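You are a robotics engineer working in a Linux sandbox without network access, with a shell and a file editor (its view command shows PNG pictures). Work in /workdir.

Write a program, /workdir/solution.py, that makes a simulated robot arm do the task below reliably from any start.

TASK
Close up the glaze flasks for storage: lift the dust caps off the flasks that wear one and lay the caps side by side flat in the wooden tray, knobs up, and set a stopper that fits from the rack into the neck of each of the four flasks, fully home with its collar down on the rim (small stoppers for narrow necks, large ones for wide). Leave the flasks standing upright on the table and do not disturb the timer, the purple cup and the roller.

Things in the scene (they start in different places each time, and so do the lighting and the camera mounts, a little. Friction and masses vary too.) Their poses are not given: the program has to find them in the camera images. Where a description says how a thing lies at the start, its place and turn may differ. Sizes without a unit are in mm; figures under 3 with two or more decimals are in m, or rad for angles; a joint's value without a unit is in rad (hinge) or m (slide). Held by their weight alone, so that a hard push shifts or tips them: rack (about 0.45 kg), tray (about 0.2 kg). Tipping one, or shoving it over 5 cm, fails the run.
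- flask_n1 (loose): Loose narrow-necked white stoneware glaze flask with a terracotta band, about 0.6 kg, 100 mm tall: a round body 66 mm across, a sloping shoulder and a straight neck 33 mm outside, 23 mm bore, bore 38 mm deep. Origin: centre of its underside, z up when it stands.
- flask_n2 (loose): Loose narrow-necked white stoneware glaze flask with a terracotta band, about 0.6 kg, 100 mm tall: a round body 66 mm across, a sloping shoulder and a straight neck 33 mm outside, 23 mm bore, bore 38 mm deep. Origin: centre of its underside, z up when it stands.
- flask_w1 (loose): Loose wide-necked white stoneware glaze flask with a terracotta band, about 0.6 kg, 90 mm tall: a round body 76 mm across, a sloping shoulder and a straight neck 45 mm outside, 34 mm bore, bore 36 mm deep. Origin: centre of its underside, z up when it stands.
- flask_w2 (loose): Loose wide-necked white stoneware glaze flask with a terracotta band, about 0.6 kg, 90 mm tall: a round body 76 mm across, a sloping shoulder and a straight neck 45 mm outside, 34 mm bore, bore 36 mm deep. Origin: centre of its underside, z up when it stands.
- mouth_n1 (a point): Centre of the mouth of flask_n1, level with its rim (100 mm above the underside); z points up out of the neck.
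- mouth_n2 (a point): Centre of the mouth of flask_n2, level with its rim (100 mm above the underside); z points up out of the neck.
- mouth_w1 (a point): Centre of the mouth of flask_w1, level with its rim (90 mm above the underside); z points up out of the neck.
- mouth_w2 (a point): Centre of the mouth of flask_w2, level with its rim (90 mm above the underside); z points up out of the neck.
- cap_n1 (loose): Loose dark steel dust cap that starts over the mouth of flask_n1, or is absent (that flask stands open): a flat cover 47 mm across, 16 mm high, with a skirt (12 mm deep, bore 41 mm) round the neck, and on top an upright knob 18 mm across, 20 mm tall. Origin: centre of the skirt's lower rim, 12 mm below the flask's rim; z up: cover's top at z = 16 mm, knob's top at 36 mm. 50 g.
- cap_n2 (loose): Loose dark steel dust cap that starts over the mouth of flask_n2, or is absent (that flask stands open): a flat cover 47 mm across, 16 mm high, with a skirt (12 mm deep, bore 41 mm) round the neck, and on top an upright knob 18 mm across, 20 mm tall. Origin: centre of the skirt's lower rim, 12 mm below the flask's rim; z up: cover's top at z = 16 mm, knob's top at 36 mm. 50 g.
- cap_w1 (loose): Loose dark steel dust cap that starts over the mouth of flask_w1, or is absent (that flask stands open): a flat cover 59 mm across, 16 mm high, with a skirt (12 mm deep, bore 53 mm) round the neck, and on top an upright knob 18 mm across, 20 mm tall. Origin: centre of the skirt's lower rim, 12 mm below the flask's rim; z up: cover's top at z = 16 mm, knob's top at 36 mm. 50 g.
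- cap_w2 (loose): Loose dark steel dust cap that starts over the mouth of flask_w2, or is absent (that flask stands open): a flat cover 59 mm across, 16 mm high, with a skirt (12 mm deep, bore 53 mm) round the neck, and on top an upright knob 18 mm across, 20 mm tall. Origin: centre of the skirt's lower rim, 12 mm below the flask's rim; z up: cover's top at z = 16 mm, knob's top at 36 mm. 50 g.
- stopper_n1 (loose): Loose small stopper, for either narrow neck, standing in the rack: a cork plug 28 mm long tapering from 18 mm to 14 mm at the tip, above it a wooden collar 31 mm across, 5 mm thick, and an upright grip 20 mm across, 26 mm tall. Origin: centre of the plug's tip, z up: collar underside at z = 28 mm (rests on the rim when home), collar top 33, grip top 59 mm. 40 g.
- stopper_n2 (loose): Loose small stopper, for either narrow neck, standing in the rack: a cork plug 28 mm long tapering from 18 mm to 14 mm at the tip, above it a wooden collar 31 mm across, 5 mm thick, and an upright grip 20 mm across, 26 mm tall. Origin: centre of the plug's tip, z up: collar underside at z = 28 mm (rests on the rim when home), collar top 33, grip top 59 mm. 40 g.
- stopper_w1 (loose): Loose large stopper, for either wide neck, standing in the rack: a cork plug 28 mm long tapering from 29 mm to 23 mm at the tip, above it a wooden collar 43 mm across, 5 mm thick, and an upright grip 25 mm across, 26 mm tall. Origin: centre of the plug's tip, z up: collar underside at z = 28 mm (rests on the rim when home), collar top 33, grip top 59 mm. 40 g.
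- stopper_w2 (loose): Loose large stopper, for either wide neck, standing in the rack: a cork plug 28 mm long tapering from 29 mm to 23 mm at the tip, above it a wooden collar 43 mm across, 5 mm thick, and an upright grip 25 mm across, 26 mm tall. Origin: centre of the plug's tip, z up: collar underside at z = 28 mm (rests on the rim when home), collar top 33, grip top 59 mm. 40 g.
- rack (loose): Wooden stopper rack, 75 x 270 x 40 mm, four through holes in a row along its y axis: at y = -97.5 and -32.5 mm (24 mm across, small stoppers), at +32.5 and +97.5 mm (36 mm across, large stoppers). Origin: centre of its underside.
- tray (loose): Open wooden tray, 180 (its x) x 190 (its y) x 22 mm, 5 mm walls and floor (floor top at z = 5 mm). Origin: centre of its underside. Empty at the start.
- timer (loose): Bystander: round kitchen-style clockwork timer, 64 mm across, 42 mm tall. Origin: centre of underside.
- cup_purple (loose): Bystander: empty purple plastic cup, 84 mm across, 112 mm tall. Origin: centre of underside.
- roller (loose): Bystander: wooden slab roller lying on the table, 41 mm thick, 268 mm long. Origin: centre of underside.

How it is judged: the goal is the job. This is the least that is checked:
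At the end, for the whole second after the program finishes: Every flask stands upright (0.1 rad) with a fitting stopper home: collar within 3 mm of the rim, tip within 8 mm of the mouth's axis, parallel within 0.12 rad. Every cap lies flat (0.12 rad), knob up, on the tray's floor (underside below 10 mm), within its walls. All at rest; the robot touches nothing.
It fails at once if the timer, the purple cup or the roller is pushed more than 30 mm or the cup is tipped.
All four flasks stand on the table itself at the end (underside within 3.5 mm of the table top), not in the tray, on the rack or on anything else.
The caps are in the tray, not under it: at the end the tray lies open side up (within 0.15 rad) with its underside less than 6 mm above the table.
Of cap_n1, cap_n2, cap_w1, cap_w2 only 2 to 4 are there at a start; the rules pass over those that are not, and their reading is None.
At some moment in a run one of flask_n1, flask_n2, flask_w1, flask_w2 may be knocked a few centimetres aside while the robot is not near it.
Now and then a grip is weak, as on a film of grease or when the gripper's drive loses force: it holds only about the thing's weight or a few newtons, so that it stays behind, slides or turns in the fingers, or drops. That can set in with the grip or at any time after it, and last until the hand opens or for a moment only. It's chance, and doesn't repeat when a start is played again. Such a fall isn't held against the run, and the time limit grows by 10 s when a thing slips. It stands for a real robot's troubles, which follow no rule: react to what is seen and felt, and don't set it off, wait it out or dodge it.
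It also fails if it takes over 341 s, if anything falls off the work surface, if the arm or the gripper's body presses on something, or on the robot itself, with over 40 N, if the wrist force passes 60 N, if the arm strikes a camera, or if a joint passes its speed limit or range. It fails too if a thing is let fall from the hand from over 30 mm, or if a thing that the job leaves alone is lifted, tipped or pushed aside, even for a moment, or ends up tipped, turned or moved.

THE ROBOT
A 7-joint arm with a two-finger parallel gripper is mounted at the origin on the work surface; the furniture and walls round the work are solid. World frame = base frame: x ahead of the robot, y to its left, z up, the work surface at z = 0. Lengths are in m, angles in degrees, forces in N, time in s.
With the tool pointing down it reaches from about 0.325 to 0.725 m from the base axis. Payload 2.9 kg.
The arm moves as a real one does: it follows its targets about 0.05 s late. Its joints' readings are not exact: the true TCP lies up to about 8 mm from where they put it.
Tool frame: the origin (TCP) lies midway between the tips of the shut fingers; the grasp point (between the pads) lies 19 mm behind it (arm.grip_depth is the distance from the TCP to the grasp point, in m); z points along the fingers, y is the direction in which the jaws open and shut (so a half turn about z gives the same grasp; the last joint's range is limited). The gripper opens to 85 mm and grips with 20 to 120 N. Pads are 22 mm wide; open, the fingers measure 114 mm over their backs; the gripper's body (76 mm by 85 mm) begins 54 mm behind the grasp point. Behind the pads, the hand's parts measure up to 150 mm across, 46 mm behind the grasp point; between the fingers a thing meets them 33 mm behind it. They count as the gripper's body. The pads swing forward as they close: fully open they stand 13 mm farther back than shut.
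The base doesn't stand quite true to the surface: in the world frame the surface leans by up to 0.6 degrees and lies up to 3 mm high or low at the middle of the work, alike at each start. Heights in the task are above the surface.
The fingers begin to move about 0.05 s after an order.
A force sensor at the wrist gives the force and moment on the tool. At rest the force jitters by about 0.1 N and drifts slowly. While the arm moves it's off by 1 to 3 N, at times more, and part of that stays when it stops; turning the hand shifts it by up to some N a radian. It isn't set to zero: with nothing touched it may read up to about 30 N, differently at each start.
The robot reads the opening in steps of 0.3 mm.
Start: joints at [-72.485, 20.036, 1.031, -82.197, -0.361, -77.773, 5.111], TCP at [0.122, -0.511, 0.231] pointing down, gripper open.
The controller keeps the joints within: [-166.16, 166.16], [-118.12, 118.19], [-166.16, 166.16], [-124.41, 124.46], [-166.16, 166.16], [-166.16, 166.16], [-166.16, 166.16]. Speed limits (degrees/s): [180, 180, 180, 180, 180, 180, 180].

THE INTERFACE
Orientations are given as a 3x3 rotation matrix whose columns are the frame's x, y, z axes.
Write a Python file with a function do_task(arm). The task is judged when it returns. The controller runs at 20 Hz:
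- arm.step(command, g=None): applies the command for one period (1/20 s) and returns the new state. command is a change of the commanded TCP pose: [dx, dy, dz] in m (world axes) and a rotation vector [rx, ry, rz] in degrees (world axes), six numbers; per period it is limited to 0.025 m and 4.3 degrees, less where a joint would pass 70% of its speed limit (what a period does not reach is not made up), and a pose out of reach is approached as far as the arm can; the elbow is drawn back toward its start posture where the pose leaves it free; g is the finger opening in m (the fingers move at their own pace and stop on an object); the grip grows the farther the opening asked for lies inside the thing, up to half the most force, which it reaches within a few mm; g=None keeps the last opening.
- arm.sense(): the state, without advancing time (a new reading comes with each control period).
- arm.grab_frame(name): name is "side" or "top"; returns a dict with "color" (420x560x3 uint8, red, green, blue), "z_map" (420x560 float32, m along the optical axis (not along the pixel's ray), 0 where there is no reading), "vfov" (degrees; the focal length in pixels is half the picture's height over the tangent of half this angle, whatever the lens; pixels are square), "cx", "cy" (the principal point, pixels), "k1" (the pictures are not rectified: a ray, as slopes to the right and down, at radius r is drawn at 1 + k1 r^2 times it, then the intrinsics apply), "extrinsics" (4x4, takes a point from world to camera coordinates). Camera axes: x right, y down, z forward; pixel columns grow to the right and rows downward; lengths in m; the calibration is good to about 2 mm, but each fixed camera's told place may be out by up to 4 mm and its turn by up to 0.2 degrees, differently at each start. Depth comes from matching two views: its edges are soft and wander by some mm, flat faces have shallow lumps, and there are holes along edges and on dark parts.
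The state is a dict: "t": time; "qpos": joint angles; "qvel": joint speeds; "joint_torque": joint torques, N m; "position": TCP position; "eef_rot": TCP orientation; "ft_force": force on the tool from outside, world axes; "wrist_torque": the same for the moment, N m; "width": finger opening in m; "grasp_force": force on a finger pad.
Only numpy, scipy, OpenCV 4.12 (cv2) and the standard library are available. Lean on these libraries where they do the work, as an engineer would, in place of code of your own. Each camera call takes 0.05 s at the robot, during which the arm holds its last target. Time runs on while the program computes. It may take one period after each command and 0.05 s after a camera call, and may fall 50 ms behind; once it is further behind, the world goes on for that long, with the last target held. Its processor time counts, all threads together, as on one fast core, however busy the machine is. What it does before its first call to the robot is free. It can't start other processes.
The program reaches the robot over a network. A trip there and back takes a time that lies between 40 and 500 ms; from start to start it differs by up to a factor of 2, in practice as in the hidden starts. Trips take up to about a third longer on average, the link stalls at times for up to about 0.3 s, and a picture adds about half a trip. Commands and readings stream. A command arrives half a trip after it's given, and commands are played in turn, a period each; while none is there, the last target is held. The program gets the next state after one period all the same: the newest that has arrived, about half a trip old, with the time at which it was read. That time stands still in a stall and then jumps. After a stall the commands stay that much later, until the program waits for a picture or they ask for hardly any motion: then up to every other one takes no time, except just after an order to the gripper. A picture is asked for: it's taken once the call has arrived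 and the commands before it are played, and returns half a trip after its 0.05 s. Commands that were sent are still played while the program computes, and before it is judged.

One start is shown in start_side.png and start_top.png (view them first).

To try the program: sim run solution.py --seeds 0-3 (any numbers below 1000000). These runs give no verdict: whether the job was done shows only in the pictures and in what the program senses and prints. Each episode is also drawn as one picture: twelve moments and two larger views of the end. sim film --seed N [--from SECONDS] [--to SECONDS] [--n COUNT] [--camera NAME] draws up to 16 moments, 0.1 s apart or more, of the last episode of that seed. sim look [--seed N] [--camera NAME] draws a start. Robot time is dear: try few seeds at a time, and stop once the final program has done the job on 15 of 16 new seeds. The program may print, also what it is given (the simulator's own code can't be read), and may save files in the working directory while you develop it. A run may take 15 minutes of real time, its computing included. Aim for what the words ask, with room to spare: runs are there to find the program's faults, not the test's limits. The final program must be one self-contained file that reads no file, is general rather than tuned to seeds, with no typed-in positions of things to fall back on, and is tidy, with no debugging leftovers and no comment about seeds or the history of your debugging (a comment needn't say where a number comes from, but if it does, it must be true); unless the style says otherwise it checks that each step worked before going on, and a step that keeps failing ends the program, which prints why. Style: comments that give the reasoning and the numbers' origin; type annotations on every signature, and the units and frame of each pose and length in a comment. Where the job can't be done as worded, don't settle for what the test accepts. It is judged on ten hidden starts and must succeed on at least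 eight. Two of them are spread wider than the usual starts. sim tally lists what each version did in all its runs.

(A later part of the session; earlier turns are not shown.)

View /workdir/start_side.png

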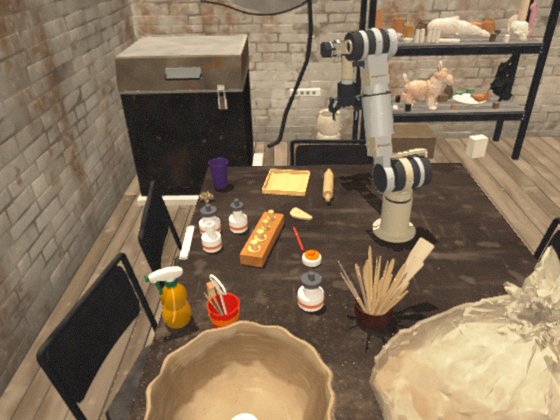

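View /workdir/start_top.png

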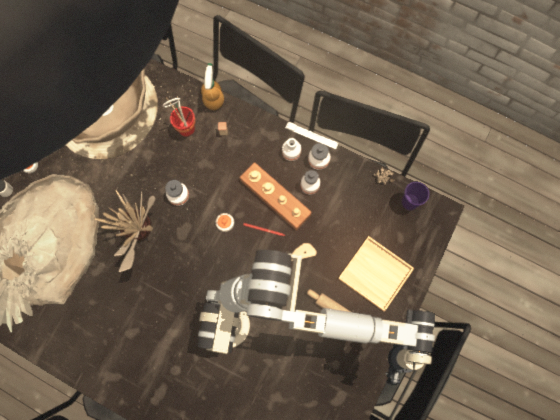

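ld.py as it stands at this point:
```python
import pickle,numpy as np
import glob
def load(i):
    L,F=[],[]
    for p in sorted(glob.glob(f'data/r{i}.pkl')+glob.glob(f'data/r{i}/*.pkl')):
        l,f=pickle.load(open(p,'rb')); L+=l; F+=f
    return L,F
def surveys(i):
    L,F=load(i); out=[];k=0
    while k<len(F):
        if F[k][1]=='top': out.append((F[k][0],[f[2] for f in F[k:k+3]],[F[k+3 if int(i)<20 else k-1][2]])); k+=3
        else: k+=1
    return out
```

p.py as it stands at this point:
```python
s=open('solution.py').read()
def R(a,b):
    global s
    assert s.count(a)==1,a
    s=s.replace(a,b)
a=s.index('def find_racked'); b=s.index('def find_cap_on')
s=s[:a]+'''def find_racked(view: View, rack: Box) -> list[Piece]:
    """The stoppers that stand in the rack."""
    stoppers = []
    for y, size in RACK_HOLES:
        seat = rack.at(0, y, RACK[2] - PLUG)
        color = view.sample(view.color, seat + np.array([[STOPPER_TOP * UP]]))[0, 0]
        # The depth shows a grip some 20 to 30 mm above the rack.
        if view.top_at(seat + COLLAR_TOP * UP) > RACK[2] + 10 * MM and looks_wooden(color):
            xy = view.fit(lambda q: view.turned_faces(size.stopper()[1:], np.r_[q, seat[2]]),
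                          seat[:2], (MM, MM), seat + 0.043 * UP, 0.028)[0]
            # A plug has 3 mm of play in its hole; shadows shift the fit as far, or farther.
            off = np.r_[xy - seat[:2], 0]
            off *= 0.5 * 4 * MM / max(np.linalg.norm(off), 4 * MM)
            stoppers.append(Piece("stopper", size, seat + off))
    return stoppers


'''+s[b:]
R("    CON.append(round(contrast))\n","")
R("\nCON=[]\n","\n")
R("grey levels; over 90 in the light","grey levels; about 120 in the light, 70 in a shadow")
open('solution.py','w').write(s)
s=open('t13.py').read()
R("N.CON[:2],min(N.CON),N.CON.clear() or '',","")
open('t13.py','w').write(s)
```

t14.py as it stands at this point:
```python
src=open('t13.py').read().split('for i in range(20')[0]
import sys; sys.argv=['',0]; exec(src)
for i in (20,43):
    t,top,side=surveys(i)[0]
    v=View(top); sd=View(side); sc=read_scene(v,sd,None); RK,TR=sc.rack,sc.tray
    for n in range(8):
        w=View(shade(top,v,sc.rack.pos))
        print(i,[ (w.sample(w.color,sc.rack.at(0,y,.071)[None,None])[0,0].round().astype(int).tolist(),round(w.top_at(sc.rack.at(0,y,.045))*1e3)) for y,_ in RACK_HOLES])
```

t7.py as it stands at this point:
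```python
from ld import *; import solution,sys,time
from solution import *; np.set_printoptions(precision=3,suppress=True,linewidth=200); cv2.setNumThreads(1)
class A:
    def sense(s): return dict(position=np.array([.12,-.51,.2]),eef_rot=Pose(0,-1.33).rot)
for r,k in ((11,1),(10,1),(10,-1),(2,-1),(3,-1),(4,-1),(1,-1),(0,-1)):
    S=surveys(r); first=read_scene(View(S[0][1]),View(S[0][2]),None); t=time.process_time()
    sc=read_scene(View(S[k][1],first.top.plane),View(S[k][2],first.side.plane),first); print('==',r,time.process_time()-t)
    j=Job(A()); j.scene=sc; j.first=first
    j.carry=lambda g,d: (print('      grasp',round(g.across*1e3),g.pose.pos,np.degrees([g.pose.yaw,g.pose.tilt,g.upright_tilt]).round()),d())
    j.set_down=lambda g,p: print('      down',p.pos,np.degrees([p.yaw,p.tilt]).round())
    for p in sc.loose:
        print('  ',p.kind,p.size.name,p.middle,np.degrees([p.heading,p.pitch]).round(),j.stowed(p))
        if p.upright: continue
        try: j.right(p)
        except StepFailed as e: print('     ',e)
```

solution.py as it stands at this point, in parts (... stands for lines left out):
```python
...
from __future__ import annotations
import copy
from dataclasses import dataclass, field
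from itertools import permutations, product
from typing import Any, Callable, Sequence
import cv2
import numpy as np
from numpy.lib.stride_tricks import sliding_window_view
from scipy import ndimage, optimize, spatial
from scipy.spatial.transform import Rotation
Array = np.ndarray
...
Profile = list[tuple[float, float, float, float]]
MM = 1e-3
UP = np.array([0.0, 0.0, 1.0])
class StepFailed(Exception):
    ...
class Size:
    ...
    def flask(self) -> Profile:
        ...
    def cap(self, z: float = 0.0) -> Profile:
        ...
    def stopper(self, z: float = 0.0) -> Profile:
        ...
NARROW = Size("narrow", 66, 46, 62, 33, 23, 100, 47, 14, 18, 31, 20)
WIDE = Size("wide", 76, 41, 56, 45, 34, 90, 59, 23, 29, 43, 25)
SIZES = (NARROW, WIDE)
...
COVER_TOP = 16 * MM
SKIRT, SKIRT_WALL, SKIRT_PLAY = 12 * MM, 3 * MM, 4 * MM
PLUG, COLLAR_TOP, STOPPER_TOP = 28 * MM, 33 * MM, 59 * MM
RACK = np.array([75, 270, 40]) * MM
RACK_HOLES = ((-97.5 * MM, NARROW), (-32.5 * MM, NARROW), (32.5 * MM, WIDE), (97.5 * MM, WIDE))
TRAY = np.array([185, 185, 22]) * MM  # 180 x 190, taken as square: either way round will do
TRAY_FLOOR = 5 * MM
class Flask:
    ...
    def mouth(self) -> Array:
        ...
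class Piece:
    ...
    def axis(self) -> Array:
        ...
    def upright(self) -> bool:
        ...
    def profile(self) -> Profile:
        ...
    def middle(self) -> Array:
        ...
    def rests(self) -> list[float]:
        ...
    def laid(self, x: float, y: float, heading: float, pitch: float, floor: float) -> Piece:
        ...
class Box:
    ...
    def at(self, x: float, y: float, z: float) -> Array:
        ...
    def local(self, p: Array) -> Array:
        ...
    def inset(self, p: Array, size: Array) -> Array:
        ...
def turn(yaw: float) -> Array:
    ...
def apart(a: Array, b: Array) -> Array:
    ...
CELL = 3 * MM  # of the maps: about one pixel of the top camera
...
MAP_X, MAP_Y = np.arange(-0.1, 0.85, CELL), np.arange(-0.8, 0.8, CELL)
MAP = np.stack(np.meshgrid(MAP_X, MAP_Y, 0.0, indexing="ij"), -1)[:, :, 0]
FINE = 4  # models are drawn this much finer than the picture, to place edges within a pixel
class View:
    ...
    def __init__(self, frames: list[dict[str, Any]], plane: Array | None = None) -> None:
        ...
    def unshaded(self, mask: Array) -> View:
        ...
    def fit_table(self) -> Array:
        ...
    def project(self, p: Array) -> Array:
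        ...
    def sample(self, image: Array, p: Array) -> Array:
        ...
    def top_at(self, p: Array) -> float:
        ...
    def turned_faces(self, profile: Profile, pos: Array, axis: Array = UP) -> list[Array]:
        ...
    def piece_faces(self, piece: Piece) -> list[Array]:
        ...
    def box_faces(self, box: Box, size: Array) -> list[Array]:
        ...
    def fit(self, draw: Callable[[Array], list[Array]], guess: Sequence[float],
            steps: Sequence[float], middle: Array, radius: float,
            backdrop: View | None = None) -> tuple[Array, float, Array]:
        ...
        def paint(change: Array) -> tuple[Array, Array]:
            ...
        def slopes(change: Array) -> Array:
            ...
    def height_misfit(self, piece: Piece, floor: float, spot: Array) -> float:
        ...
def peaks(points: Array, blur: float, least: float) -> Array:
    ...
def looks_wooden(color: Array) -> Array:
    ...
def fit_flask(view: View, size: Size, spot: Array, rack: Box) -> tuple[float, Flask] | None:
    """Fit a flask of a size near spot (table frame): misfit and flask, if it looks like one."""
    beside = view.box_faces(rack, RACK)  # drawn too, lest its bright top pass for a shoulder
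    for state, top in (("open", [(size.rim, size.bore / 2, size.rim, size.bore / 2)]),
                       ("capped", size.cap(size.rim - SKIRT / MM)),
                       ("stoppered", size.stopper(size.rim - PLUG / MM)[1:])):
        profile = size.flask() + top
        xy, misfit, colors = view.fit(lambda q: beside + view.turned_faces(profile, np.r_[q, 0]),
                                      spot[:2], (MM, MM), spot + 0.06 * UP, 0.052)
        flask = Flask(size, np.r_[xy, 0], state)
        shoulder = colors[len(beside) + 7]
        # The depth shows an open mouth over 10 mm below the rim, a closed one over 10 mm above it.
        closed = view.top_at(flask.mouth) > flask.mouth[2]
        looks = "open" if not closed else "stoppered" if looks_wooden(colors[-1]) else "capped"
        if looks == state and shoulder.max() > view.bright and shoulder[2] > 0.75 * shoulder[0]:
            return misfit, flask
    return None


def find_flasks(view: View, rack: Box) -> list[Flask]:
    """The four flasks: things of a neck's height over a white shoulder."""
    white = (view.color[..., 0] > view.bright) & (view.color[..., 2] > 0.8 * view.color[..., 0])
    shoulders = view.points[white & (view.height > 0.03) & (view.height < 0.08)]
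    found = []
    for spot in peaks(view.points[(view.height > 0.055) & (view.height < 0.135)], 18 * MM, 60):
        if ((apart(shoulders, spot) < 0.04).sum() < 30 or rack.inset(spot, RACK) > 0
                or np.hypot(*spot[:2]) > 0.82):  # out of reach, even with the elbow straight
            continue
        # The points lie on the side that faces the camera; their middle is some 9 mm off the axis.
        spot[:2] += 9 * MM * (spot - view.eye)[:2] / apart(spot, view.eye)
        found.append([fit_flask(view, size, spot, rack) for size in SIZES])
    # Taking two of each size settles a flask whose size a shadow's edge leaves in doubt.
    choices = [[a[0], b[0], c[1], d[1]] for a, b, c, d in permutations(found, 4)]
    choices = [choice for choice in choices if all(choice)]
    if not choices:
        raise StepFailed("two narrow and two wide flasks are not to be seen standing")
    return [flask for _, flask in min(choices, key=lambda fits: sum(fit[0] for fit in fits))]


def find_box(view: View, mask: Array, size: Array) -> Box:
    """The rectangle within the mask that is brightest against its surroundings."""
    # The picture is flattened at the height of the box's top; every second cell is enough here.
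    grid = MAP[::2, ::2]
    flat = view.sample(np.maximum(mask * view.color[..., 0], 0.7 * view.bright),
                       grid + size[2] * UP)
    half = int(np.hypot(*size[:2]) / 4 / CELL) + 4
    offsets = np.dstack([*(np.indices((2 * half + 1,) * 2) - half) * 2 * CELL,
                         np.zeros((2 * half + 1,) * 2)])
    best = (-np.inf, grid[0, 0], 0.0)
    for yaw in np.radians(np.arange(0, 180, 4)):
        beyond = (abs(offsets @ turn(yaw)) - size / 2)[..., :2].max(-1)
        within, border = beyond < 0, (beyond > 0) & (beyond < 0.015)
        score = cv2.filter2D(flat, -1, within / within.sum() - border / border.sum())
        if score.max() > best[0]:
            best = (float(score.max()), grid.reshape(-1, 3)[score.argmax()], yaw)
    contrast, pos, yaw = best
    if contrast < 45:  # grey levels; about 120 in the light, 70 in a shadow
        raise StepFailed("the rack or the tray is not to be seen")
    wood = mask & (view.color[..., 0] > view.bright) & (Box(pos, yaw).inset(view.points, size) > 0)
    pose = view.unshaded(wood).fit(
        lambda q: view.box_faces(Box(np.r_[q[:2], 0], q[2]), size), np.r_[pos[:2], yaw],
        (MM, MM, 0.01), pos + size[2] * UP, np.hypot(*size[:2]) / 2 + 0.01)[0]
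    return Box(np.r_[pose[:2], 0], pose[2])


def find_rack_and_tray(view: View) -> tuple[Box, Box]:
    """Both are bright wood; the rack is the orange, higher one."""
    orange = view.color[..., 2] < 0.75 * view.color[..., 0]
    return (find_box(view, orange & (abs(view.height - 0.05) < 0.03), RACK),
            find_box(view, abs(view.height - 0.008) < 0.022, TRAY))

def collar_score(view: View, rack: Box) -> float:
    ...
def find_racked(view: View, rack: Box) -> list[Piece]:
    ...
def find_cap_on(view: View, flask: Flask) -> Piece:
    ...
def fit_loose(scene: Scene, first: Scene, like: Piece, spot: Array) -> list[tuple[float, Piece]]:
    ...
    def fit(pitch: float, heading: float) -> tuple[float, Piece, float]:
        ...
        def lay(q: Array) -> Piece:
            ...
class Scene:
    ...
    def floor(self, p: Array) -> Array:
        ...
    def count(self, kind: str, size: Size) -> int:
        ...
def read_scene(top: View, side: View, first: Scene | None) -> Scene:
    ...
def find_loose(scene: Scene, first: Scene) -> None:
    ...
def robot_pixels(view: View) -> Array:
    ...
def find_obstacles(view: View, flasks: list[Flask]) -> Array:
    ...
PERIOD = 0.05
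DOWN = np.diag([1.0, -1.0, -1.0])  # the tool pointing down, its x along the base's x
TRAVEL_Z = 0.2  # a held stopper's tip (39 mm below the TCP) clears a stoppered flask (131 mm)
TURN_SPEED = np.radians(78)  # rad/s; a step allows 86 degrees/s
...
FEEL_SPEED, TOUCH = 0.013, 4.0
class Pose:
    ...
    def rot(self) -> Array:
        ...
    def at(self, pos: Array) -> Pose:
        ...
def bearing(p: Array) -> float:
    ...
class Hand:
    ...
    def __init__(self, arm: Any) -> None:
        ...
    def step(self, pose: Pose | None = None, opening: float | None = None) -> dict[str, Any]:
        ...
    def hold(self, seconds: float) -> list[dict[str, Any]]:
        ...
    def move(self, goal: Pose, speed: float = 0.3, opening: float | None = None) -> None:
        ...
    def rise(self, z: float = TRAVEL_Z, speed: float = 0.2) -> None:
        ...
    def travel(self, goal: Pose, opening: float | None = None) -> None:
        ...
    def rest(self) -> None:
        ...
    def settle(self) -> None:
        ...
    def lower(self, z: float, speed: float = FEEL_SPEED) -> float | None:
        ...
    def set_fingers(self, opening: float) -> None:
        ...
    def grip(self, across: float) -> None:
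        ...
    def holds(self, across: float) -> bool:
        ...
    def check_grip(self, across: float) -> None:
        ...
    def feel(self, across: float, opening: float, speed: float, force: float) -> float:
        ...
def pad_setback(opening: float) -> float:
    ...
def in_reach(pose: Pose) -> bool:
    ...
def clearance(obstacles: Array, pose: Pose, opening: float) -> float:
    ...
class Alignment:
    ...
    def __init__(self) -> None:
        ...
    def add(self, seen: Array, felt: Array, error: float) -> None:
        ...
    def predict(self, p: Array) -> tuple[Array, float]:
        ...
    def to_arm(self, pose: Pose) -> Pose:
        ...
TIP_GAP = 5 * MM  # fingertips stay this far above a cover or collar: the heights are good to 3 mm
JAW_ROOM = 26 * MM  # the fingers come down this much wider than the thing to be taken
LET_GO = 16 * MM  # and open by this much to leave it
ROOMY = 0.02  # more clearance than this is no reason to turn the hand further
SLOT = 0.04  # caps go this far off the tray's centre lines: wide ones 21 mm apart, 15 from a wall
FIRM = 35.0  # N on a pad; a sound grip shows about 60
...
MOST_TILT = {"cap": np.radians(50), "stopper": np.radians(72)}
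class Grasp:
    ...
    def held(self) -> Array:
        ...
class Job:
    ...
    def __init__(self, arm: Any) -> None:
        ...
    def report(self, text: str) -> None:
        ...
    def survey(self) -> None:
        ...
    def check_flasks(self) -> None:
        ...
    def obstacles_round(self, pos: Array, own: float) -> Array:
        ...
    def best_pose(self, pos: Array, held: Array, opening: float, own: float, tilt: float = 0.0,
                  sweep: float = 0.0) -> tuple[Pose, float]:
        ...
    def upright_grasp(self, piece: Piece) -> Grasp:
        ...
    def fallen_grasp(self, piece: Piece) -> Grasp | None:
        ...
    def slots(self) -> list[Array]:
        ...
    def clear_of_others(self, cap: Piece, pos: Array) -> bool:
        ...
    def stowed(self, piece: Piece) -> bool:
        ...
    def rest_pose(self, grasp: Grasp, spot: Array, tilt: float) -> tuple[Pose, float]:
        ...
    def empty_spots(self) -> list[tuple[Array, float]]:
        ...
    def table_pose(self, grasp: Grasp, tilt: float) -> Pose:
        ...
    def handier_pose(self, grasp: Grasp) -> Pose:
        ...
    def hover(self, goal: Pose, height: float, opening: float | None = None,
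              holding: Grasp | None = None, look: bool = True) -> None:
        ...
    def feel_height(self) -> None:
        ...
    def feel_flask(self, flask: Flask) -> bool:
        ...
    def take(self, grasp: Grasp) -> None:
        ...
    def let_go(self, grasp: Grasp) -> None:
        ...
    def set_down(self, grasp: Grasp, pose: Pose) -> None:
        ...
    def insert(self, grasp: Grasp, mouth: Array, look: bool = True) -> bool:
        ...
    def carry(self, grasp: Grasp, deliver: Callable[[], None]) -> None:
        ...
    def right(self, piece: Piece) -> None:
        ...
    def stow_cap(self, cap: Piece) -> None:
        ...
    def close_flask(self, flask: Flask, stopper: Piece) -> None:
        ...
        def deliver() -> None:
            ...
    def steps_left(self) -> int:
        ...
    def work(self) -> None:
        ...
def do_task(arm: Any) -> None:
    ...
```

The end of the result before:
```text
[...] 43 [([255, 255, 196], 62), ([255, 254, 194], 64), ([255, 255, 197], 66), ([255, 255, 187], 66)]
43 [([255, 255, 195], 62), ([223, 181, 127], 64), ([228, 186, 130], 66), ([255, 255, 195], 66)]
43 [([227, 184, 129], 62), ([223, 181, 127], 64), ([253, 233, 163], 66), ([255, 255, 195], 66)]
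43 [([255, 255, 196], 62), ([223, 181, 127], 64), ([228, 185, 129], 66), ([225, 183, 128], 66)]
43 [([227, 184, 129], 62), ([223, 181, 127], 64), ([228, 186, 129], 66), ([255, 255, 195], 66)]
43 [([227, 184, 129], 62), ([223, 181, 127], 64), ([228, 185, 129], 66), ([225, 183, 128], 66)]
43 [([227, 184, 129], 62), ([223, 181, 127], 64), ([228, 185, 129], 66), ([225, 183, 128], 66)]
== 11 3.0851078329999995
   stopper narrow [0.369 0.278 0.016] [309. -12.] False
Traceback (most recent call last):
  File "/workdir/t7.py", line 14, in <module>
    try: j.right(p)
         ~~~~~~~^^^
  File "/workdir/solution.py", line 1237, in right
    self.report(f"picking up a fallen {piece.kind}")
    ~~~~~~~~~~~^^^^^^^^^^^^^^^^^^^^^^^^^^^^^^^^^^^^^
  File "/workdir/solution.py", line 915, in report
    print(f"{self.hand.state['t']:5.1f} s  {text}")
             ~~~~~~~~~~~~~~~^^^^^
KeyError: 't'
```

```bash
cd /workdir && sed -i 's/def sense(s): return dict(/def sense(s): return dict(t=0,/' t7.py && cat > t14.py <<'E'
src=open('t13.py').read().split('for i in range(20')[0]
import sys; sys.argv=['',0]; exec(src)
for i in (20,):
    t,top,side=surveys(i)[0]
    v=View(top); sd=View(side); sc=read_scene(v,sd,None); RK,TR=sc.rack,sc.tray
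    for tg in (sc.rack.pos,sc.tray.pos,sc.flasks[0].pos,sc.flasks[2].pos):
        w=View(shade(top,v,tg+.04*UP)); r,_=find_rack_and_tray(w); print(r,sc.rack)
        print(i,[ (w.sample(w.color,r.at(0,y,.071)[None,None])[0,0].round().astype(int).tolist(),round(w.top_at(r.at(0,y,.045))*1e3)) for y,_ in RACK_HOLES])
E
OMP_NUM_THREADS=1 python3 t14.py; OMP_NUM_THREADS=1 python3 t7.py
```

```text
Box(pos=array([ 0.53041817, -0.08840276,  0.        ]), yaw=np.float64(2.9637702601639875)) Box(pos=array([ 0.53056822, -0.08840551,  0.        ]), yaw=np.float64(6.105195179473187))
20 [([255, 255, 222], 63), ([255, 255, 221], 70), ([247, 201, 141], 65), ([255, 222, 155], 63)]
Box(pos=array([0.44807913, 0.74018631, 0.        ]), yaw=np.float64(1.3423487045042475)) Box(pos=array([ 0.53056822, -0.08840551,  0.        ]), yaw=np.float64(6.105195179473187))
20 [([235, 209, 166], 46), ([229, 202, 165], 38), ([232, 203, 161], 41), ([190, 157, 122], 91)]
Box(pos=array([ 0.53073567, -0.08873487,  0.        ]), yaw=np.float64(2.9594585792705055)) Box(pos=array([ 0.53056822, -0.08840551,  0.        ]), yaw=np.float64(6.105195179473187))
20 [([255, 255, 222], 63), ([255, 255, 221], 70), ([255, 255, 214], 65), ([255, 255, 212], 63)]
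Box(pos=array([0.4658071 , 0.73634101, 0.        ]), yaw=np.float64(1.3337576936582742)) Box(pos=array([ 0.53056822, -0.08840551,  0.        ]), yaw=np.float64(6.105195179473187))
20 [([227, 197, 157], 57), ([234, 206, 164], 42), ([232, 203, 161], 38), ([230, 200, 158], 66)]
== 11 3.1830437640000007
   stopper narrow [0.369 0.278 0.016] [309. -12.] False
  0.0 s  picking up a fallen stopper
      grasp 20 [0.379 0.266 0.009] [129. -45.  57.]
      down [0.587 0.038 0.047] [64. 57.]
   stopper wide [ 0.493 -0.172  0.021] [299.  20.] False
  0.0 s  picking up a fallen stopper
      grasp 25 [ 0.503 -0.188  0.019] [-61. -22. -93.]
      down [0.612 0.099 0.019] [ 97. -22.]
   cap narrow [ 0.47  -0.209  0.024] [68. -0.] False
  0.0 s  picking up a fallen cap
      grasp 47 [ 0.47  -0.21   0.013] [-112.   -7.   82.]
      down [0.612 0.073 0.012] [67. 50.]
== 10 3.8296123890000002
   stopper narrow [0.49  0.374 0.016] [ 69. -12.] False
  0.0 s  picking up a fallen stopper
      grasp 20 [0.496 0.389 0.004] [  69.    0. -102.]
      down [-0.11   0.426  0.004] [192.   0.]
   stopper wide [ 0.464 -0.169  0.021] [ -6. -19.] False
  0.0 s  picking up a fallen stopper
      grasp 25 [ 0.478 -0.17   0.007] [  -6.    0. -109.]
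      down [-0.109  0.426  0.007] [192.   0.]
   cap wide [ 0.506 -0.374  0.031] [ 52. -46.] False
  0.0 s  picking up a fallen cap
      grasp 59 [ 0.5   -0.381  0.022] [ 52.  45. -91.]
      down [ 0.382 -0.224  0.017] [ 43. -50.]
== 10 2.103317164
   cap wide [ 0.361 -0.255  0.008] [ 0. 90.] False
   stopper wide [ 0.559 -0.176  0.021] [271. -19.] False
  0.0 s  picking up a fallen stopper
      grasp 25 [ 0.559 -0.188  0.009] [-89.  45. -64.]
      down [ 0.45  -0.137  0.046] [ 72. -64.]
== 2 6.648481889999999
   cap narrow [ 0.37  -0.338  0.024] [ -1. -36.] False
  0.0 s  picking up a fallen cap
      grasp 47 [ 0.362 -0.338  0.016] [ -1.  45. -81.]
      down [ 0.459 -0.111  0.012] [ 60. -50.]
   stopper narrow [ 0.434 -0.227  0.016] [266. -12.] False
  0.0 s  picking up a fallen stopper
      grasp 20 [ 0.433 -0.242  0.007] [-94.  38. -64.]
      down [ 0.458 -0.114  0.047] [ 45. -64.]
   stopper narrow [0.43  0.448 0.016] [ 99. -12.] False
  0.0 s  picking up a fallen stopper
      grasp 20 [0.427 0.464 0.004] [  99.    0. -102.]
      down [0.59  0.19  0.004] [106.   0.]
   cap narrow [0.528 0.08  0.024] [  3. -36.] False
  0.0 s  picking up a fallen cap
      grasp 47 [0.524 0.08  0.014] [   3.   22. -103.]
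      down [ 0.459 -0.111  0.017] [ 60. -50.]
   stopper wide [0.486 0.343 0.021] [ 99. -19.] False
  0.0 s  picking up a fallen stopper
      grasp 25 [0.484 0.358 0.007] [  99.    0. -109.]
      down [ 0.451 -0.132  0.007] [-105.    0.]
   stopper wide [ 0.596 -0.249  0.021] [263. -19.] False
  0.0 s  picking up a fallen stopper
      grasp 25 [ 0.595 -0.261  0.008] [-97.  38. -72.]
      down [ 0.524 -0.197  0.046] [ 69. -72.]
== 3 4.689311507999999
   stopper narrow [0.392 0.269 0.016] [326. -12.] False
  0.0 s  picking up a fallen stopper
      grasp 20 [0.404 0.261 0.006] [-34.  30. -72.]
      down [ 0.481 -0.137  0.047] [ 73. -72.]
   cap narrow [ 0.282 -0.317  0.024] [303. -36.] False
      a fallen cap lies where the hand cannot get at it
   stopper wide [ 0.382 -0.207  0.021] [231.  20.] False
  0.0 s  picking up a fallen stopper
      grasp 25 [ 0.374 -0.216  0.02 ] [ 51. -38.  33.]
      down [0.606 0.113 0.041] [56. 33.]
   cap narrow [0.69  0.038 0.024] [ 17. -36.] False
  0.0 s  picking up a fallen cap
      grasp 47 [0.689 0.038 0.013] [  17.    7. -118.]
      down [0.623 0.079 0.018] [ -8. -50.]
   stopper wide [0.734 0.034 0.021] [225. -19.] False
  0.0 s  picking up a fallen stopper
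      grasp 59 [0.734 0.034 0.008] [-45.  -0.  inf]
      down [0.609 0.117 0.008] [-34.  -0.]
== 4 4.822970339999998
   stopper narrow [0.44  0.463 0.016] [100. -12.] False
  0.0 s  picking up a fallen stopper
      grasp 20 [0.437 0.479 0.004] [ 100.    0. -102.]
      down [ 0.379 -0.224  0.004] [57.  0.]
   stopper narrow [0.3   0.381 0.016] [112. -12.] False
  0.0 s  picking up a fallen stopper
      grasp 20 [0.293 0.397 0.005] [ 112.  -22. -124.]
      down [ 0.38  -0.223  0.005] [ 57. -22.]
   cap wide [ 0.654 -0.288  0.026] [285. -46.] False
  0.0 s  picking up a fallen cap
      grasp 59 [ 0.654 -0.288  0.013] [ -75.    0. -136.]
      down [ 0.419 -0.224  0.022] [ 31. -50.]
   stopper wide [ 0.655 -0.14   0.021] [ 31. -19.] False
  0.0 s  picking up a fallen stopper
      grasp 59 [ 0.655 -0.14   0.008] [-59.   0. -inf]
      down [ 0.37  -0.238  0.008] [-123.    0.]
   stopper wide [0.596 0.152 0.021] [288. -19.] False
      a fallen stopper lies where the hand cannot get at it
== 1 1.7723514609999995
   cap narrow [ 0.47  -0.382  0.013] [ 0. 90.] True
   cap wide [ 0.394 -0.396  0.013] [ 0. 90.] True
== 0 2.6691746509999987
   cap wide [ 0.491 -0.348  0.013] [ 0. 90.] True
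   cap narrow [ 0.485 -0.272  0.013] [ 0. 90.] True
```

```bash
cd /workdir && cat > t15.py <<'E'
import sys,solution
from solution import *
from ld import surveys
of=solution.fit_flask; log=[]
def ff(*a):
    r=of(*a); log.append((a[1].name[0],a[2][:2].round(2).tolist(),r and (round(r[0]),r[1].state))); return r
solution.fit_flask=ff
ids=[0,1,2,3,4,10,11,12]+list(range(20,44))
for i in ids[int(sys.argv[1])::4]:
    for k,(t,top,side) in enumerate(surveys(i)):
        v=View(top); rack,_=find_rack_and_tray(v); log.clear()
        try: fl=find_flasks(v,rack)
        except StepFailed: print(i,k,'FAIL',log); continue
        if len(log)>8: print(i,k,[f.pos[:2].round(2).tolist() for f in fl],log)
E
for k in 0 1 2 3; do OMP_NUM_THREADS=1 python3 t15.py $k > o$k.txt 2>&1 & done; wait; cat o[0-3].txt
```

```text
40 0 [[0.44, 0.16], [0.64, 0.07], [0.66, -0.12], [0.69, 0.19]] [('n', [0.01, 0.54], (314, 'capped')), ('w', [0.01, 0.54], None), ('n', [0.43, 0.16], (89, 'capped')), ('w', [0.43, 0.16], (309, 'capped')), ('n', [0.64, 0.07], (134, 'open')), ('w', [0.64, 0.07], (332, 'open')), ('n', [0.66, -0.12], (330, 'capped')), ('w', [0.66, -0.12], (138, 'capped')), ('n', [0.69, 0.19], (386, 'open')), ('w', [0.69, 0.19], (158, 'open'))]
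10 0 [[0.02, 0.56], [0.56, -0.09], [0.67, -0.08], [0.34, 0.29]] [('n', [0.02, 0.55], (261, 'capped')), ('w', [0.02, 0.55], None), ('n', [0.34, 0.29], (346, 'open')), ('w', [0.34, 0.29], (148, 'open')), ('n', [0.55, -0.09], (120, 'capped')), ('w', [0.55, -0.09], (329, 'capped')), ('n', [0.66, 0.1], (345, 'open')), ('w', [0.66, 0.1], (589, 'open')), ('n', [0.67, -0.08], (399, 'capped')), ('w', [0.67, -0.08], (177, 'capped'))]
10 1 [[0.02, 0.56], [0.56, -0.09], [0.67, -0.08], [0.34, 0.29]] [('n', [0.02, 0.55], (265, 'capped')), ('w', [0.02, 0.55], None), ('n', [0.35, 0.3], (349, 'open')), ('w', [0.35, 0.3], (143, 'open')), ('n', [0.56, -0.09], (133, 'capped')), ('w', [0.56, -0.09], (278, 'capped')), ('n', [0.66, 0.1], (289, 'open')), ('w', [0.66, 0.1], (511, 'open')), ('n', [0.68, -0.08], (516, 'open')), ('w', [0.68, -0.08], (295, 'open'))]
10 2 [[0.56, -0.09], [0.65, 0.1], [0.34, 0.29], [0.67, -0.08]] [('n', [0.03, 0.56], (238, 'capped')), ('w', [0.03, 0.56], None), ('n', [0.35, 0.29], (339, 'open')), ('w', [0.35, 0.29], (142, 'open')), ('n', [0.56, -0.09], (132, 'capped')), ('w', [0.56, -0.09], (275, 'capped')), ('n', [0.66, 0.1], (231, 'open')), ('w', [0.66, 0.1], (512, 'capped')), ('n', [0.68, -0.08], (491, 'open')), ('w', [0.68, -0.08], (259, 'open'))]
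10 3 [[0.04, 0.56], [0.56, -0.09], [0.34, 0.29], [0.67, -0.08]] [('n', [0.03, 0.56], (236, 'capped')), ('w', [0.03, 0.56], None), ('n', [0.35, 0.29], (335, 'open')), ('w', [0.35, 0.29], (143, 'open')), ('n', [0.56, -0.09], (132, 'capped')), ('w', [0.56, -0.09], (277, 'capped')), ('n', [0.66, 0.1], (289, 'open')), ('w', [0.66, 0.1], (514, 'open')), ('n', [0.68, -0.08], (493, 'open')), ('w', [0.68, -0.08], (257, 'open'))]
10 4 [[0.04, 0.56], [0.56, -0.09], [0.34, 0.29], [0.67, -0.08]] [('n', [0.03, 0.56], (236, 'capped')), ('w', [0.03, 0.56], None), ('n', [0.35, 0.29], (334, 'open')), ('w', [0.35, 0.29], (142, 'open')), ('n', [0.56, -0.09], (130, 'capped')), ('w', [0.56, -0.09], (278, 'capped')), ('n', [0.66, 0.1], (288, 'open')), ('w', [0.66, 0.1], (521, 'open')), ('n', [0.68, -0.08], (492, 'open')), ('w', [0.68, -0.08], (256, 'open'))]
10 5 [[0.03, 0.56], [0.56, -0.09], [0.67, -0.08], [0.34, 0.29]] [('n', [0.02, 0.56], (247, 'capped')), ('w', [0.02, 0.56], None), ('n', [0.35, 0.3], (347, 'open')), ('w', [0.35, 0.3], (144, 'open')), ('n', [0.55, -0.08], (108, 'capped')), ('w', [0.55, -0.08], (241, 'capped')), ('n', [0.66, 0.1], (289, 'open')), ('w', [0.66, 0.1], None), ('n', [0.68, -0.08], (491, 'open')), ('w', [0.68, -0.08], (261, 'open'))]
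10 6 [[0.56, -0.09], [0.65, 0.1], [0.34, 0.29], [0.67, -0.08]] [('n', [0.03, 0.56], (235, 'capped')), ('w', [0.03, 0.56], None), ('n', [0.35, 0.3], (347, 'open')), ('w', [0.35, 0.3], (142, 'open')), ('n', [0.56, -0.09], (131, 'capped')), ('w', [0.56, -0.09], (278, 'capped')), ('n', [0.66, 0.1], (234, 'stoppered')), ('w', [0.66, 0.1], (444, 'stoppered')), ('n', [0.68, -0.08], (490, 'open')), ('w', [0.68, -0.08], (256, 'open'))]
2 0 [[0.02, 0.56], [0.56, -0.09], [0.67, -0.08], [0.34, 0.29]] [('n', [0.02, 0.55], (261, 'capped')), ('w', [0.02, 0.55], None), ('n', [0.34, 0.29], (346, 'open')), ('w', [0.34, 0.29], (148, 'open')), ('n', [0.55, -0.09], (120, 'capped')), ('w', [0.55, -0.09], (329, 'capped')), ('n', [0.66, 0.1], (345, 'open')), ('w', [0.66, 0.1], (589, 'open')), ('n', [0.67, -0.08], (399, 'capped')), ('w', [0.67, -0.08], (177, 'capped'))]
2 1 [[0.03, 0.56], [0.56, -0.09], [0.67, -0.08], [0.34, 0.29]] [('n', [0.02, 0.55], (261, 'capped')), ('w', [0.02, 0.55], None), ('n', [0.35, 0.29], (335, 'open')), ('w', [0.35, 0.29], (142, 'open')), ('n', [0.56, -0.08], (112, 'capped')), ('w', [0.56, -0.08], (259, 'capped')), ('n', [0.66, 0.1], (281, 'open')), ('w', [0.66, 0.1], (522, 'open')), ('n', [0.67, -0.08], (400, 'capped')), ('w', [0.67, -0.08], (178, 'capped'))]
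2 2 [[0.56, -0.09], [0.65, 0.1], [0.34, 0.29], [0.67, -0.08]] [('n', [0.02, 0.55], None), ('w', [0.02, 0.55], None), ('n', [0.35, 0.3], (348, 'open')), ('w', [0.35, 0.3], (140, 'open')), ('n', [0.56, -0.08], (125, 'open')), ('w', [0.56, -0.08], (356, 'open')), ('n', [0.66, 0.1], (280, 'open')), ('w', [0.66, 0.1], (522, 'open')), ('n', [0.68, -0.08], (516, 'open')), ('w', [0.68, -0.08], (292, 'open'))]
34 0 [[0.55, -0.19], [0.65, -0.07], [0.49, 0.38], [0.54, 0.17]] [('n', [0.01, 0.54], None), ('w', [0.01, 0.54], None), ('n', [0.5, 0.38], (323, 'capped')), ('w', [0.5, 0.38], (171, 'capped')), ('n', [0.55, -0.19], (142, 'capped')), ('w', [0.55, -0.19], (273, 'capped')), ('n', [0.55, 0.17], (340, 'open')), ('w', [0.55, 0.17], (134, 'open')), ('n', [0.65, -0.07], (111, 'open')), ('w', [0.65, -0.07], (326, 'open'))]
35 0 [[0.58, -0.01], [0.6, 0.09], [0.49, 0.33], [0.59, -0.13]] [('n', [0.02, 0.55], None), ('w', [0.02, 0.55], None), ('n', [0.49, 0.33], (327, 'capped')), ('w', [0.49, 0.33], (143, 'capped')), ('n', [0.58, -0.01], (113, 'capped')), ('w', [0.58, -0.01], (305, 'capped')), ('n', [0.59, -0.13], (278, 'capped')), ('w', [0.59, -0.13], (105, 'capped')), ('n', [0.6, 0.09], (101, 'capped')), ('w', [0.6, 0.09], (282, 'capped'))]
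```

```bash
cd /workdir && cat > t15.py <<'E'
import sys,solution
from solution import *
from ld import surveys
of=View.fit; last=[None]
def fit(s,*a):
    r=of(s,*a); last[0]=r; return r
View.fit=fit
off=solution.fit_flask; log=[]
def ff(*a):
    r=off(*a)
    if r: c=last[0][2]; log.append((round(r[0]),a[2][:2].round(2).tolist(),c[9].round().astype(int).tolist(),c[0].round().astype(int).tolist()))
    return r
solution.fit_flask=ff
ids=[0,1,2,3,4,10,11,12]+list(range(20,44))
for i in ids[int(sys.argv[1])::4]:
    for k,(t,top,side) in enumerate(surveys(i)[:2]):
        v=View(top); rack,_=find_rack_and_tray(v); log.clear()
        fl=find_flasks(v,rack)
        for sp in {tuple(l[1]) for l in log}:
            l=min(l for l in log if tuple(l[1])==sp); print(f'{l[2][2]/l[3][2]:.2f}',f'{l[2][2]/l[2][0]:.2f}',i,k,l)
E
for k in 0 1 2 3; do OMP_NUM_THREADS=1 python3 t15.py $k > o$k.txt 2>&1 & done; wait; cat o[0-3].txt | sort | head -24; echo;  cat o[0-3].txt | sort -k2 | head -12
```

```text
0.79 0.80 40 0 (314, [0.01, 0.54], [166, 155, 133], [201, 189, 168])
0.87 0.83 10 0 (261, [0.02, 0.55], [175, 166, 145], [199, 187, 167])
0.87 0.83 2 0 (261, [0.02, 0.55], [175, 166, 145], [199, 187, 167])
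0.88 0.83 2 1 (261, [0.02, 0.55], [177, 167, 147], [201, 189, 168])
0.89 0.83 10 1 (265, [0.02, 0.55], [181, 171, 151], [202, 190, 169])
1.95 0.93 1 0 (608, [0.68, -0.03], [256, 253, 238], [157, 141, 122])
2.24 0.83 22 0 (214, [0.68, -0.09], [247, 234, 204], [126, 108, 91])
2.43 0.81 22 0 (151, [0.65, 0.15], [245, 231, 199], [116, 98, 82])
2.44 0.84 20 0 (162, [0.68, 0.24], [212, 195, 178], [99, 85, 73])
2.55 0.86 20 0 (171, [0.65, -0.06], [226, 210, 194], [108, 89, 76])
2.61 0.85 20 0 (155, [0.37, 0.34], [213, 196, 180], [96, 81, 69])
2.63 0.83 22 0 (118, [0.6, 0.05], [248, 235, 205], [114, 94, 78])
2.64 0.84 20 0 (166, [0.54, 0.11], [219, 202, 185], [99, 82, 70])
2.69 0.82 22 0 (157, [0.42, 0.34], [244, 230, 199], [112, 91, 74])
2.74 0.85 0 0 (178, [0.36, 0.33], [218, 209, 186], [96, 81, 68])
2.74 0.86 0 1 (179, [0.36, 0.33], [220, 211, 189], [97, 82, 69])
2.77 0.94 42 0 (314, [0.67, -0.04], [259, 255, 244], [120, 106, 88])
2.88 0.94 4 1 (566, [0.57, 0.11], [249, 244, 233], [126, 104, 81])
2.92 0.88 0 1 (214, [0.65, 0.19], [234, 227, 207], [99, 84, 71])
2.93 0.86 4 1 (213, [0.44, 0.26], [238, 227, 205], [102, 85, 70])
2.93 0.86 42 0 (135, [0.55, 0.21], [242, 227, 208], [105, 87, 71])
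2.94 0.86 12 0 (215, [0.44, 0.26], [236, 225, 203], [101, 84, 69])
2.94 0.86 4 0 (215, [0.44, 0.26], [236, 225, 203], [101, 84, 69])
2.95 0.94 24 0 (238, [0.68, -0.09], [249, 245, 233], [109, 94, 79])

0.79 0.80 40 0 (314, [0.01, 0.54], [166, 155, 133], [201, 189, 168])
2.43 0.81 22 0 (151, [0.65, 0.15], [245, 231, 199], [116, 98, 82])
2.69 0.82 22 0 (157, [0.42, 0.34], [244, 230, 199], [112, 91, 74])
0.87 0.83 10 0 (261, [0.02, 0.55], [175, 166, 145], [199, 187, 167])
0.89 0.83 10 1 (265, [0.02, 0.55], [181, 171, 151], [202, 190, 169])
0.87 0.83 2 0 (261, [0.02, 0.55], [175, 166, 145], [199, 187, 167])
0.88 0.83 2 1 (261, [0.02, 0.55], [177, 167, 147], [201, 189, 168])
2.63 0.83 22 0 (118, [0.6, 0.05], [248, 235, 205], [114, 94, 78])
2.24 0.83 22 0 (214, [0.68, -0.09], [247, 234, 204], [126, 108, 91])
2.44 0.84 20 0 (162, [0.68, 0.24], [212, 195, 178], [99, 85, 73])
2.64 0.84 20 0 (166, [0.54, 0.11], [219, 202, 185], [99, 82, 70])
3.22 0.84 27 0 (100, [0.61, -0.11], [241, 231, 203], [92, 76, 63])
```

```bash
cd /workdir && cat > p.py <<'E'
s=open('solution.py').read()
def R(a,b):
    global s
    assert s.count(a)==1,a
    s=s.replace(a,b)
R('''        shoulder = colors[len(beside) + 7]
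''','''        # A white shoulder has at least twice the blue of the table round it, in light or shadow.
        white = colors[len(beside) + 7, 2] > 1.4 * colors[0, 2]
''')
R("if looks == state and shoulder.max() > view.bright and shoulder[2] > 0.75 * shoulder[0]:","if white and looks == state:")
R('''    white = (view.color[..., 0] > view.bright) & (view.color[..., 2] > 0.8 * view.color[..., 0])''',
'''    red, blue = view.color[..., 0], view.color[..., 2]
    white = (red > view.bright) & (blue > 0.78 * red)''')
R('''        if ((apart(shoulders, spot) < 0.04).sum() < 30 or rack.inset(spot, RACK) > 0
                or np.hypot(*spot[:2]) > 0.82):  # out of reach, even with the elbow straight
''','''        if ((apart(shoulders, spot) < 0.04).sum() < 30 or rack.inset(spot, RACK) > 0
                or np.hypot(*spot[:2]) > FARTHEST):
''')
R('''FINE = 4''','''FARTHEST = 0.8  # what stands farther from the base's axis is no part of the job
FINE = 4''')
R('''    flat = view.sample(np.maximum(mask * view.color''','''    mask = mask & (apart(view.points, np.zeros(3)) < FARTHEST)
    flat = view.sample(np.maximum(mask * view.color''')
R("orange = view.color[..., 2] < 0.75 *","orange = view.color[..., 2] < 0.72 *")
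open('solution.py','w').write(s)
E
python3 p.py
for k in 0 1 2 3; do OMP_NUM_THREADS=1 python3 t13.py $k > o$k.txt 2>&1 & done; wait; cat o[0-3].txt | grep -c .;  cat o[0-3].txt | grep -E "FAIL|BAD|Error|fl[5-9]|fl[0-9][0-9]"; 
for k in 0 1 2 3; do OMP_NUM_THREADS=1 python3 t15.py $k > o$k.txt 2>&1 & done; wait; cat o[0-3].txt | sort | head -4;  OMP_NUM_THREADS=1 python3 t7.py | grep -v "grasp\|down\|picking"; sed -n 80,82p solution.py
```

```text
24
37 128 7 oldfail 0.61  ||  fl4.2 rk1.8 st3.6 tr0.1 cs0.40 | fl0.4 rk0.1 st0.2 tr0.8 cs0.60 | fl0.8 rk0.3 st0.4 tr0.2 cs0.60 | fl5.1 rk0.3 st0.3 tr0.2 cs0.61
30 116 9 fl0.0 rk0.2 st0.3 tr0.7 cs0.78  ||  fl6.2 rk0.4 st0.5 tr0.1 cs0.74 | fl0.1 rk0.0 st0.3 tr0.6 cs0.78 | fl1.4 rk0.2 st2.4 tr0.4 cs0.73 | fl1.6 rk0.1 st0.4 tr0.3 cs0.79
1.95 0.93 1 0 (608, [0.68, -0.03], [256, 253, 238], [157, 141, 122])
2.24 0.83 22 0 (214, [0.68, -0.09], [247, 234, 204], [126, 108, 91])
2.43 0.81 22 0 (151, [0.65, 0.15], [245, 231, 199], [116, 98, 82])
2.44 0.84 20 0 (162, [0.68, 0.24], [212, 195, 178], [99, 85, 73])
== 11 3.403772043
   stopper narrow [0.369 0.278 0.016] [309. -12.] False
   stopper wide [ 0.493 -0.172  0.021] [299.  20.] False
   cap narrow [ 0.47  -0.209  0.024] [68. -0.] False
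== 10 4.1896478450000005
   stopper narrow [0.49  0.374 0.016] [ 69. -12.] False
   stopper wide [ 0.464 -0.169  0.021] [ -6. -19.] False
   cap wide [ 0.506 -0.374  0.031] [ 52. -46.] False
== 10 2.041655048000001
   cap wide [ 0.361 -0.255  0.008] [ 0. 90.] False
   stopper wide [ 0.559 -0.176  0.021] [271. -19.] False
== 2 7.487448335
   cap narrow [ 0.37  -0.338  0.024] [ -1. -36.] False
   stopper narrow [ 0.434 -0.227  0.016] [266. -12.] False
   stopper narrow [0.43  0.448 0.016] [ 99. -12.] False
   stopper wide [0.486 0.343 0.021] [ 99. -19.] False
   cap wide [0.532 0.079 0.026] [-15. -46.] False
   stopper wide [ 0.596 -0.249  0.021] [263. -19.] False
== 3 5.029766127000002
   stopper narrow [0.392 0.269 0.016] [326. -12.] False
   cap narrow [ 0.282 -0.317  0.024] [303. -36.] False
      a fallen cap lies where the hand cannot get at it
   stopper wide [ 0.382 -0.207  0.021] [231.  20.] False
   cap narrow [0.69  0.038 0.024] [ 17. -36.] False
   stopper wide [0.734 0.034 0.021] [225. -19.] False
== 4 5.348178296
   stopper narrow [0.44  0.463 0.016] [100. -12.] False
   stopper narrow [0.3   0.381 0.016] [112. -12.] False
   cap wide [ 0.654 -0.288  0.026] [285. -46.] False
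   stopper wide [ 0.655 -0.14   0.021] [ 31. -19.] False
   stopper wide [0.596 0.152 0.021] [288. -19.] False
      a fallen stopper lies where the hand cannot get at it
== 1 1.9135557999999975
   cap narrow [ 0.47  -0.382  0.013] [ 0. 90.] True
   cap wide [ 0.394 -0.396  0.013] [ 0. 90.] True
== 0 2.373875764999994
   cap wide [ 0.491 -0.348  0.013] [ 0. 90.] True
   cap narrow [ 0.485 -0.272  0.013] [ 0. 90.] True
COVER_TOP = 16 * MM
SKIRT, SKIRT_WALL, SKIRT_PLAY = 12 * MM, 3 * MM, 4 * MM
PLUG, COLLAR_TOP, STOPPER_TOP = 28 * MM, 33 * MM, 59 * MM
```

```bash
cd /workdir && awk 'length>100' solution.py; python3 -m pyflakes solution.py 2>&1 | head; time sim run solution.py --seeds 200-203
```

```text
seed 200: ran (179.12 s, 4.67 s of it while the program computed)
  peaks (forces smoothed over 0.04 s; joint_speed as a share of its limit): {'wrist_N': 19.53, 'joint_speed': 0.4}
  printed:
      2.3 s  survey: 6 caps and stoppers still to place
     75.4 s  survey: 4 caps and stoppers still to place
    115.7 s  stopper in on try 1, its collar met the rim +1.3 mm from the expected height
    133.2 s  stopper in on try 1, its collar met the rim +3.4 mm from the expected height
    149.2 s  stopper in on try 1, its collar met the rim +0.7 mm from the expected height
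    171.8 s  stopper in on try 1, its collar met the rim +0.1 mm from the expected height
    177.7 s  survey: 0 caps and stoppers still to place
    177.7 s  done: every flask is stoppered and every cap lies in the tray
seed 201: ran (213.18 s, 7.87 s of it while the program computed)
  peaks (forces smoothed over 0.04 s; joint_speed as a share of its limit): {'wrist_N': 29.02, 'joint_speed': 0.41}
  printed:
      1.7 s  survey: 7 caps and stoppers still to place
     15.8 s  step failed: a flask has moved
     22.7 s  survey: 7 caps and stoppers still to place
    109.3 s  survey: 4 caps and stoppers still to place
    135.5 s  weak grip on a stopper: setting it back
    149.0 s  stopper in on try 1, its collar met the rim +0.3 mm from the expected height
    166.9 s  stopper in on try 1, its collar met the rim +0.6 mm from the expected height
    185.9 s  stopper in on try 1, its collar met the rim +0.6 mm from the expected height
    203.1 s  stopper in on try 1, its collar met the rim +1.5 mm from the expected height
    211.8 s  survey: 0 caps and stoppers still to place
    211.8 s  done: every flask is stoppered and every cap lies in the tray
seed 202: ran (242.02 s, 5.85 s of it while the program computed)
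  peaks (forces smoothed over 0.04 s; joint_speed as a share of its limit): {'wrist_N': 26.19, 'joint_speed': 0.4}
  printed:
      1.9 s  survey: 8 caps and stoppers still to place
     39.5 s  weak grip on a cap: setting it back
     55.0 s  step failed: a flask has moved
     61.3 s  survey: 7 caps and stoppers still to place
    124.1 s  survey: 4 caps and stoppers still to place
    180.6 s  stopper in on try 1, its collar met the rim +0.8 mm from the expected height
    200.7 s  stopper in on try 1, its collar met the rim +1.6 mm from the expected height
    216.8 s  stopper in on try 1, its collar met the rim +0.3 mm from the expected height
    233.9 s  stopper in on try 1, its collar met the rim +0.7 mm from the expected height
    240.6 s  survey: 0 caps and stoppers still to place
    240.6 s  done: every flask is stoppered and every cap lies in the tray
seed 203: ran (182.52 s, 4.17 s of it while the program computed)
  peaks (forces smoothed over 0.04 s; joint_speed as a share of its limit): {'wrist_N': 25.56, 'joint_speed': 0.41}
  printed:
      2.0 s  survey: 6 caps and stoppers still to place
     18.5 s  step failed: a flask has moved
     24.5 s  survey: 6 caps and stoppers still to place
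     90.9 s  survey: 4 caps and stoppers still to place
    129.1 s  stopper in on try 1, its collar met the rim -0.1 mm from the expected height
    144.9 s  stopper in on try 1, its collar met the rim +0.5 mm from the expected height
    160.1 s  stopper in on try 1, its collar met the rim +0.7 mm from the expected height
    175.1 s  stopper in on try 1, its collar met the rim +0.7 mm from the expected height
    181.1 s  survey: 0 caps and stoppers still to place
    181.1 s  done: every flask is stoppered and every cap lies in the tray
seed 200 drawn, picture: /workdir/pics/film_46_200.png
seed 201 drawn, picture: /workdir/pics/film_46_201.png
seed 202 drawn, picture: /workdir/pics/film_46_202.png
seed 203 drawn, picture: /workdir/pics/film_46_203.png
4 run

real	8m47.543s
user	0m0.029s
sys	0m0.009s
```

View /workdir/pics/film_46_200.png

```bash
cd /workdir && sim tally | tail -3; python3 -c "
import cv2;print(cv2.imread('pics/film_46_200.png').shape)"
```

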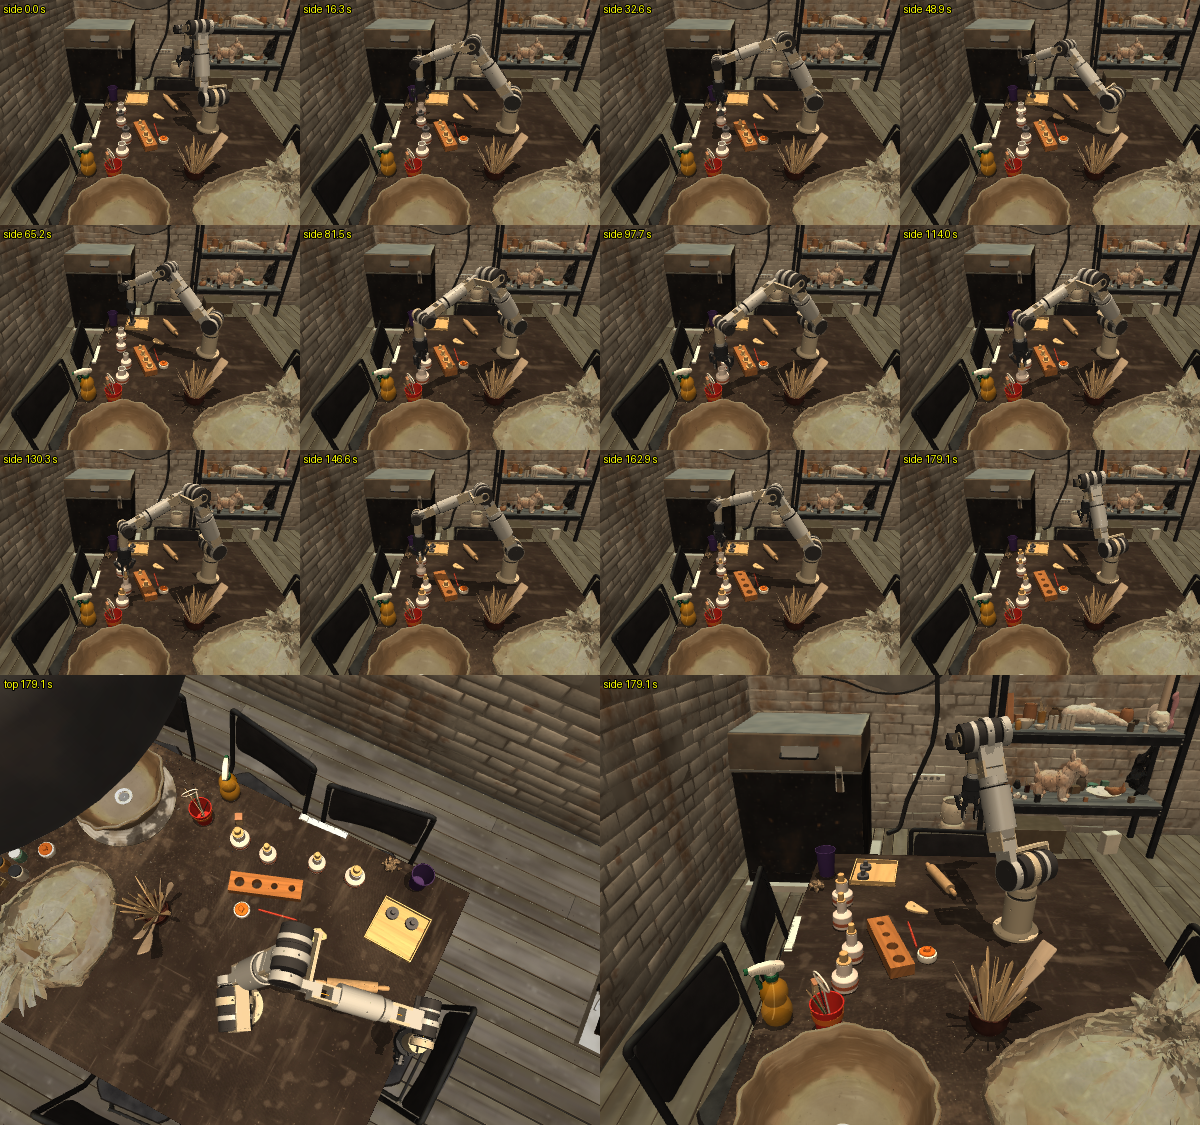

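```text
version 6, dev.py: 3 runs, on seeds 2-4; peak wrist force 20 N, highest fall 130 mm, largest shift of a thing to be left alone 4 mm
version 7, dev.py: 24 runs, on seeds 100-123; peak wrist force 0 N, highest fall 0 mm, largest shift of a thing to be left alone 0 mm
version 8, solution.py as it stands: 4 runs, on seeds 200-203; peak wrist force 29 N, highest fall 0 mm, largest shift of a thing to be left alone 4 mm
(1125, 1200, 3)
```

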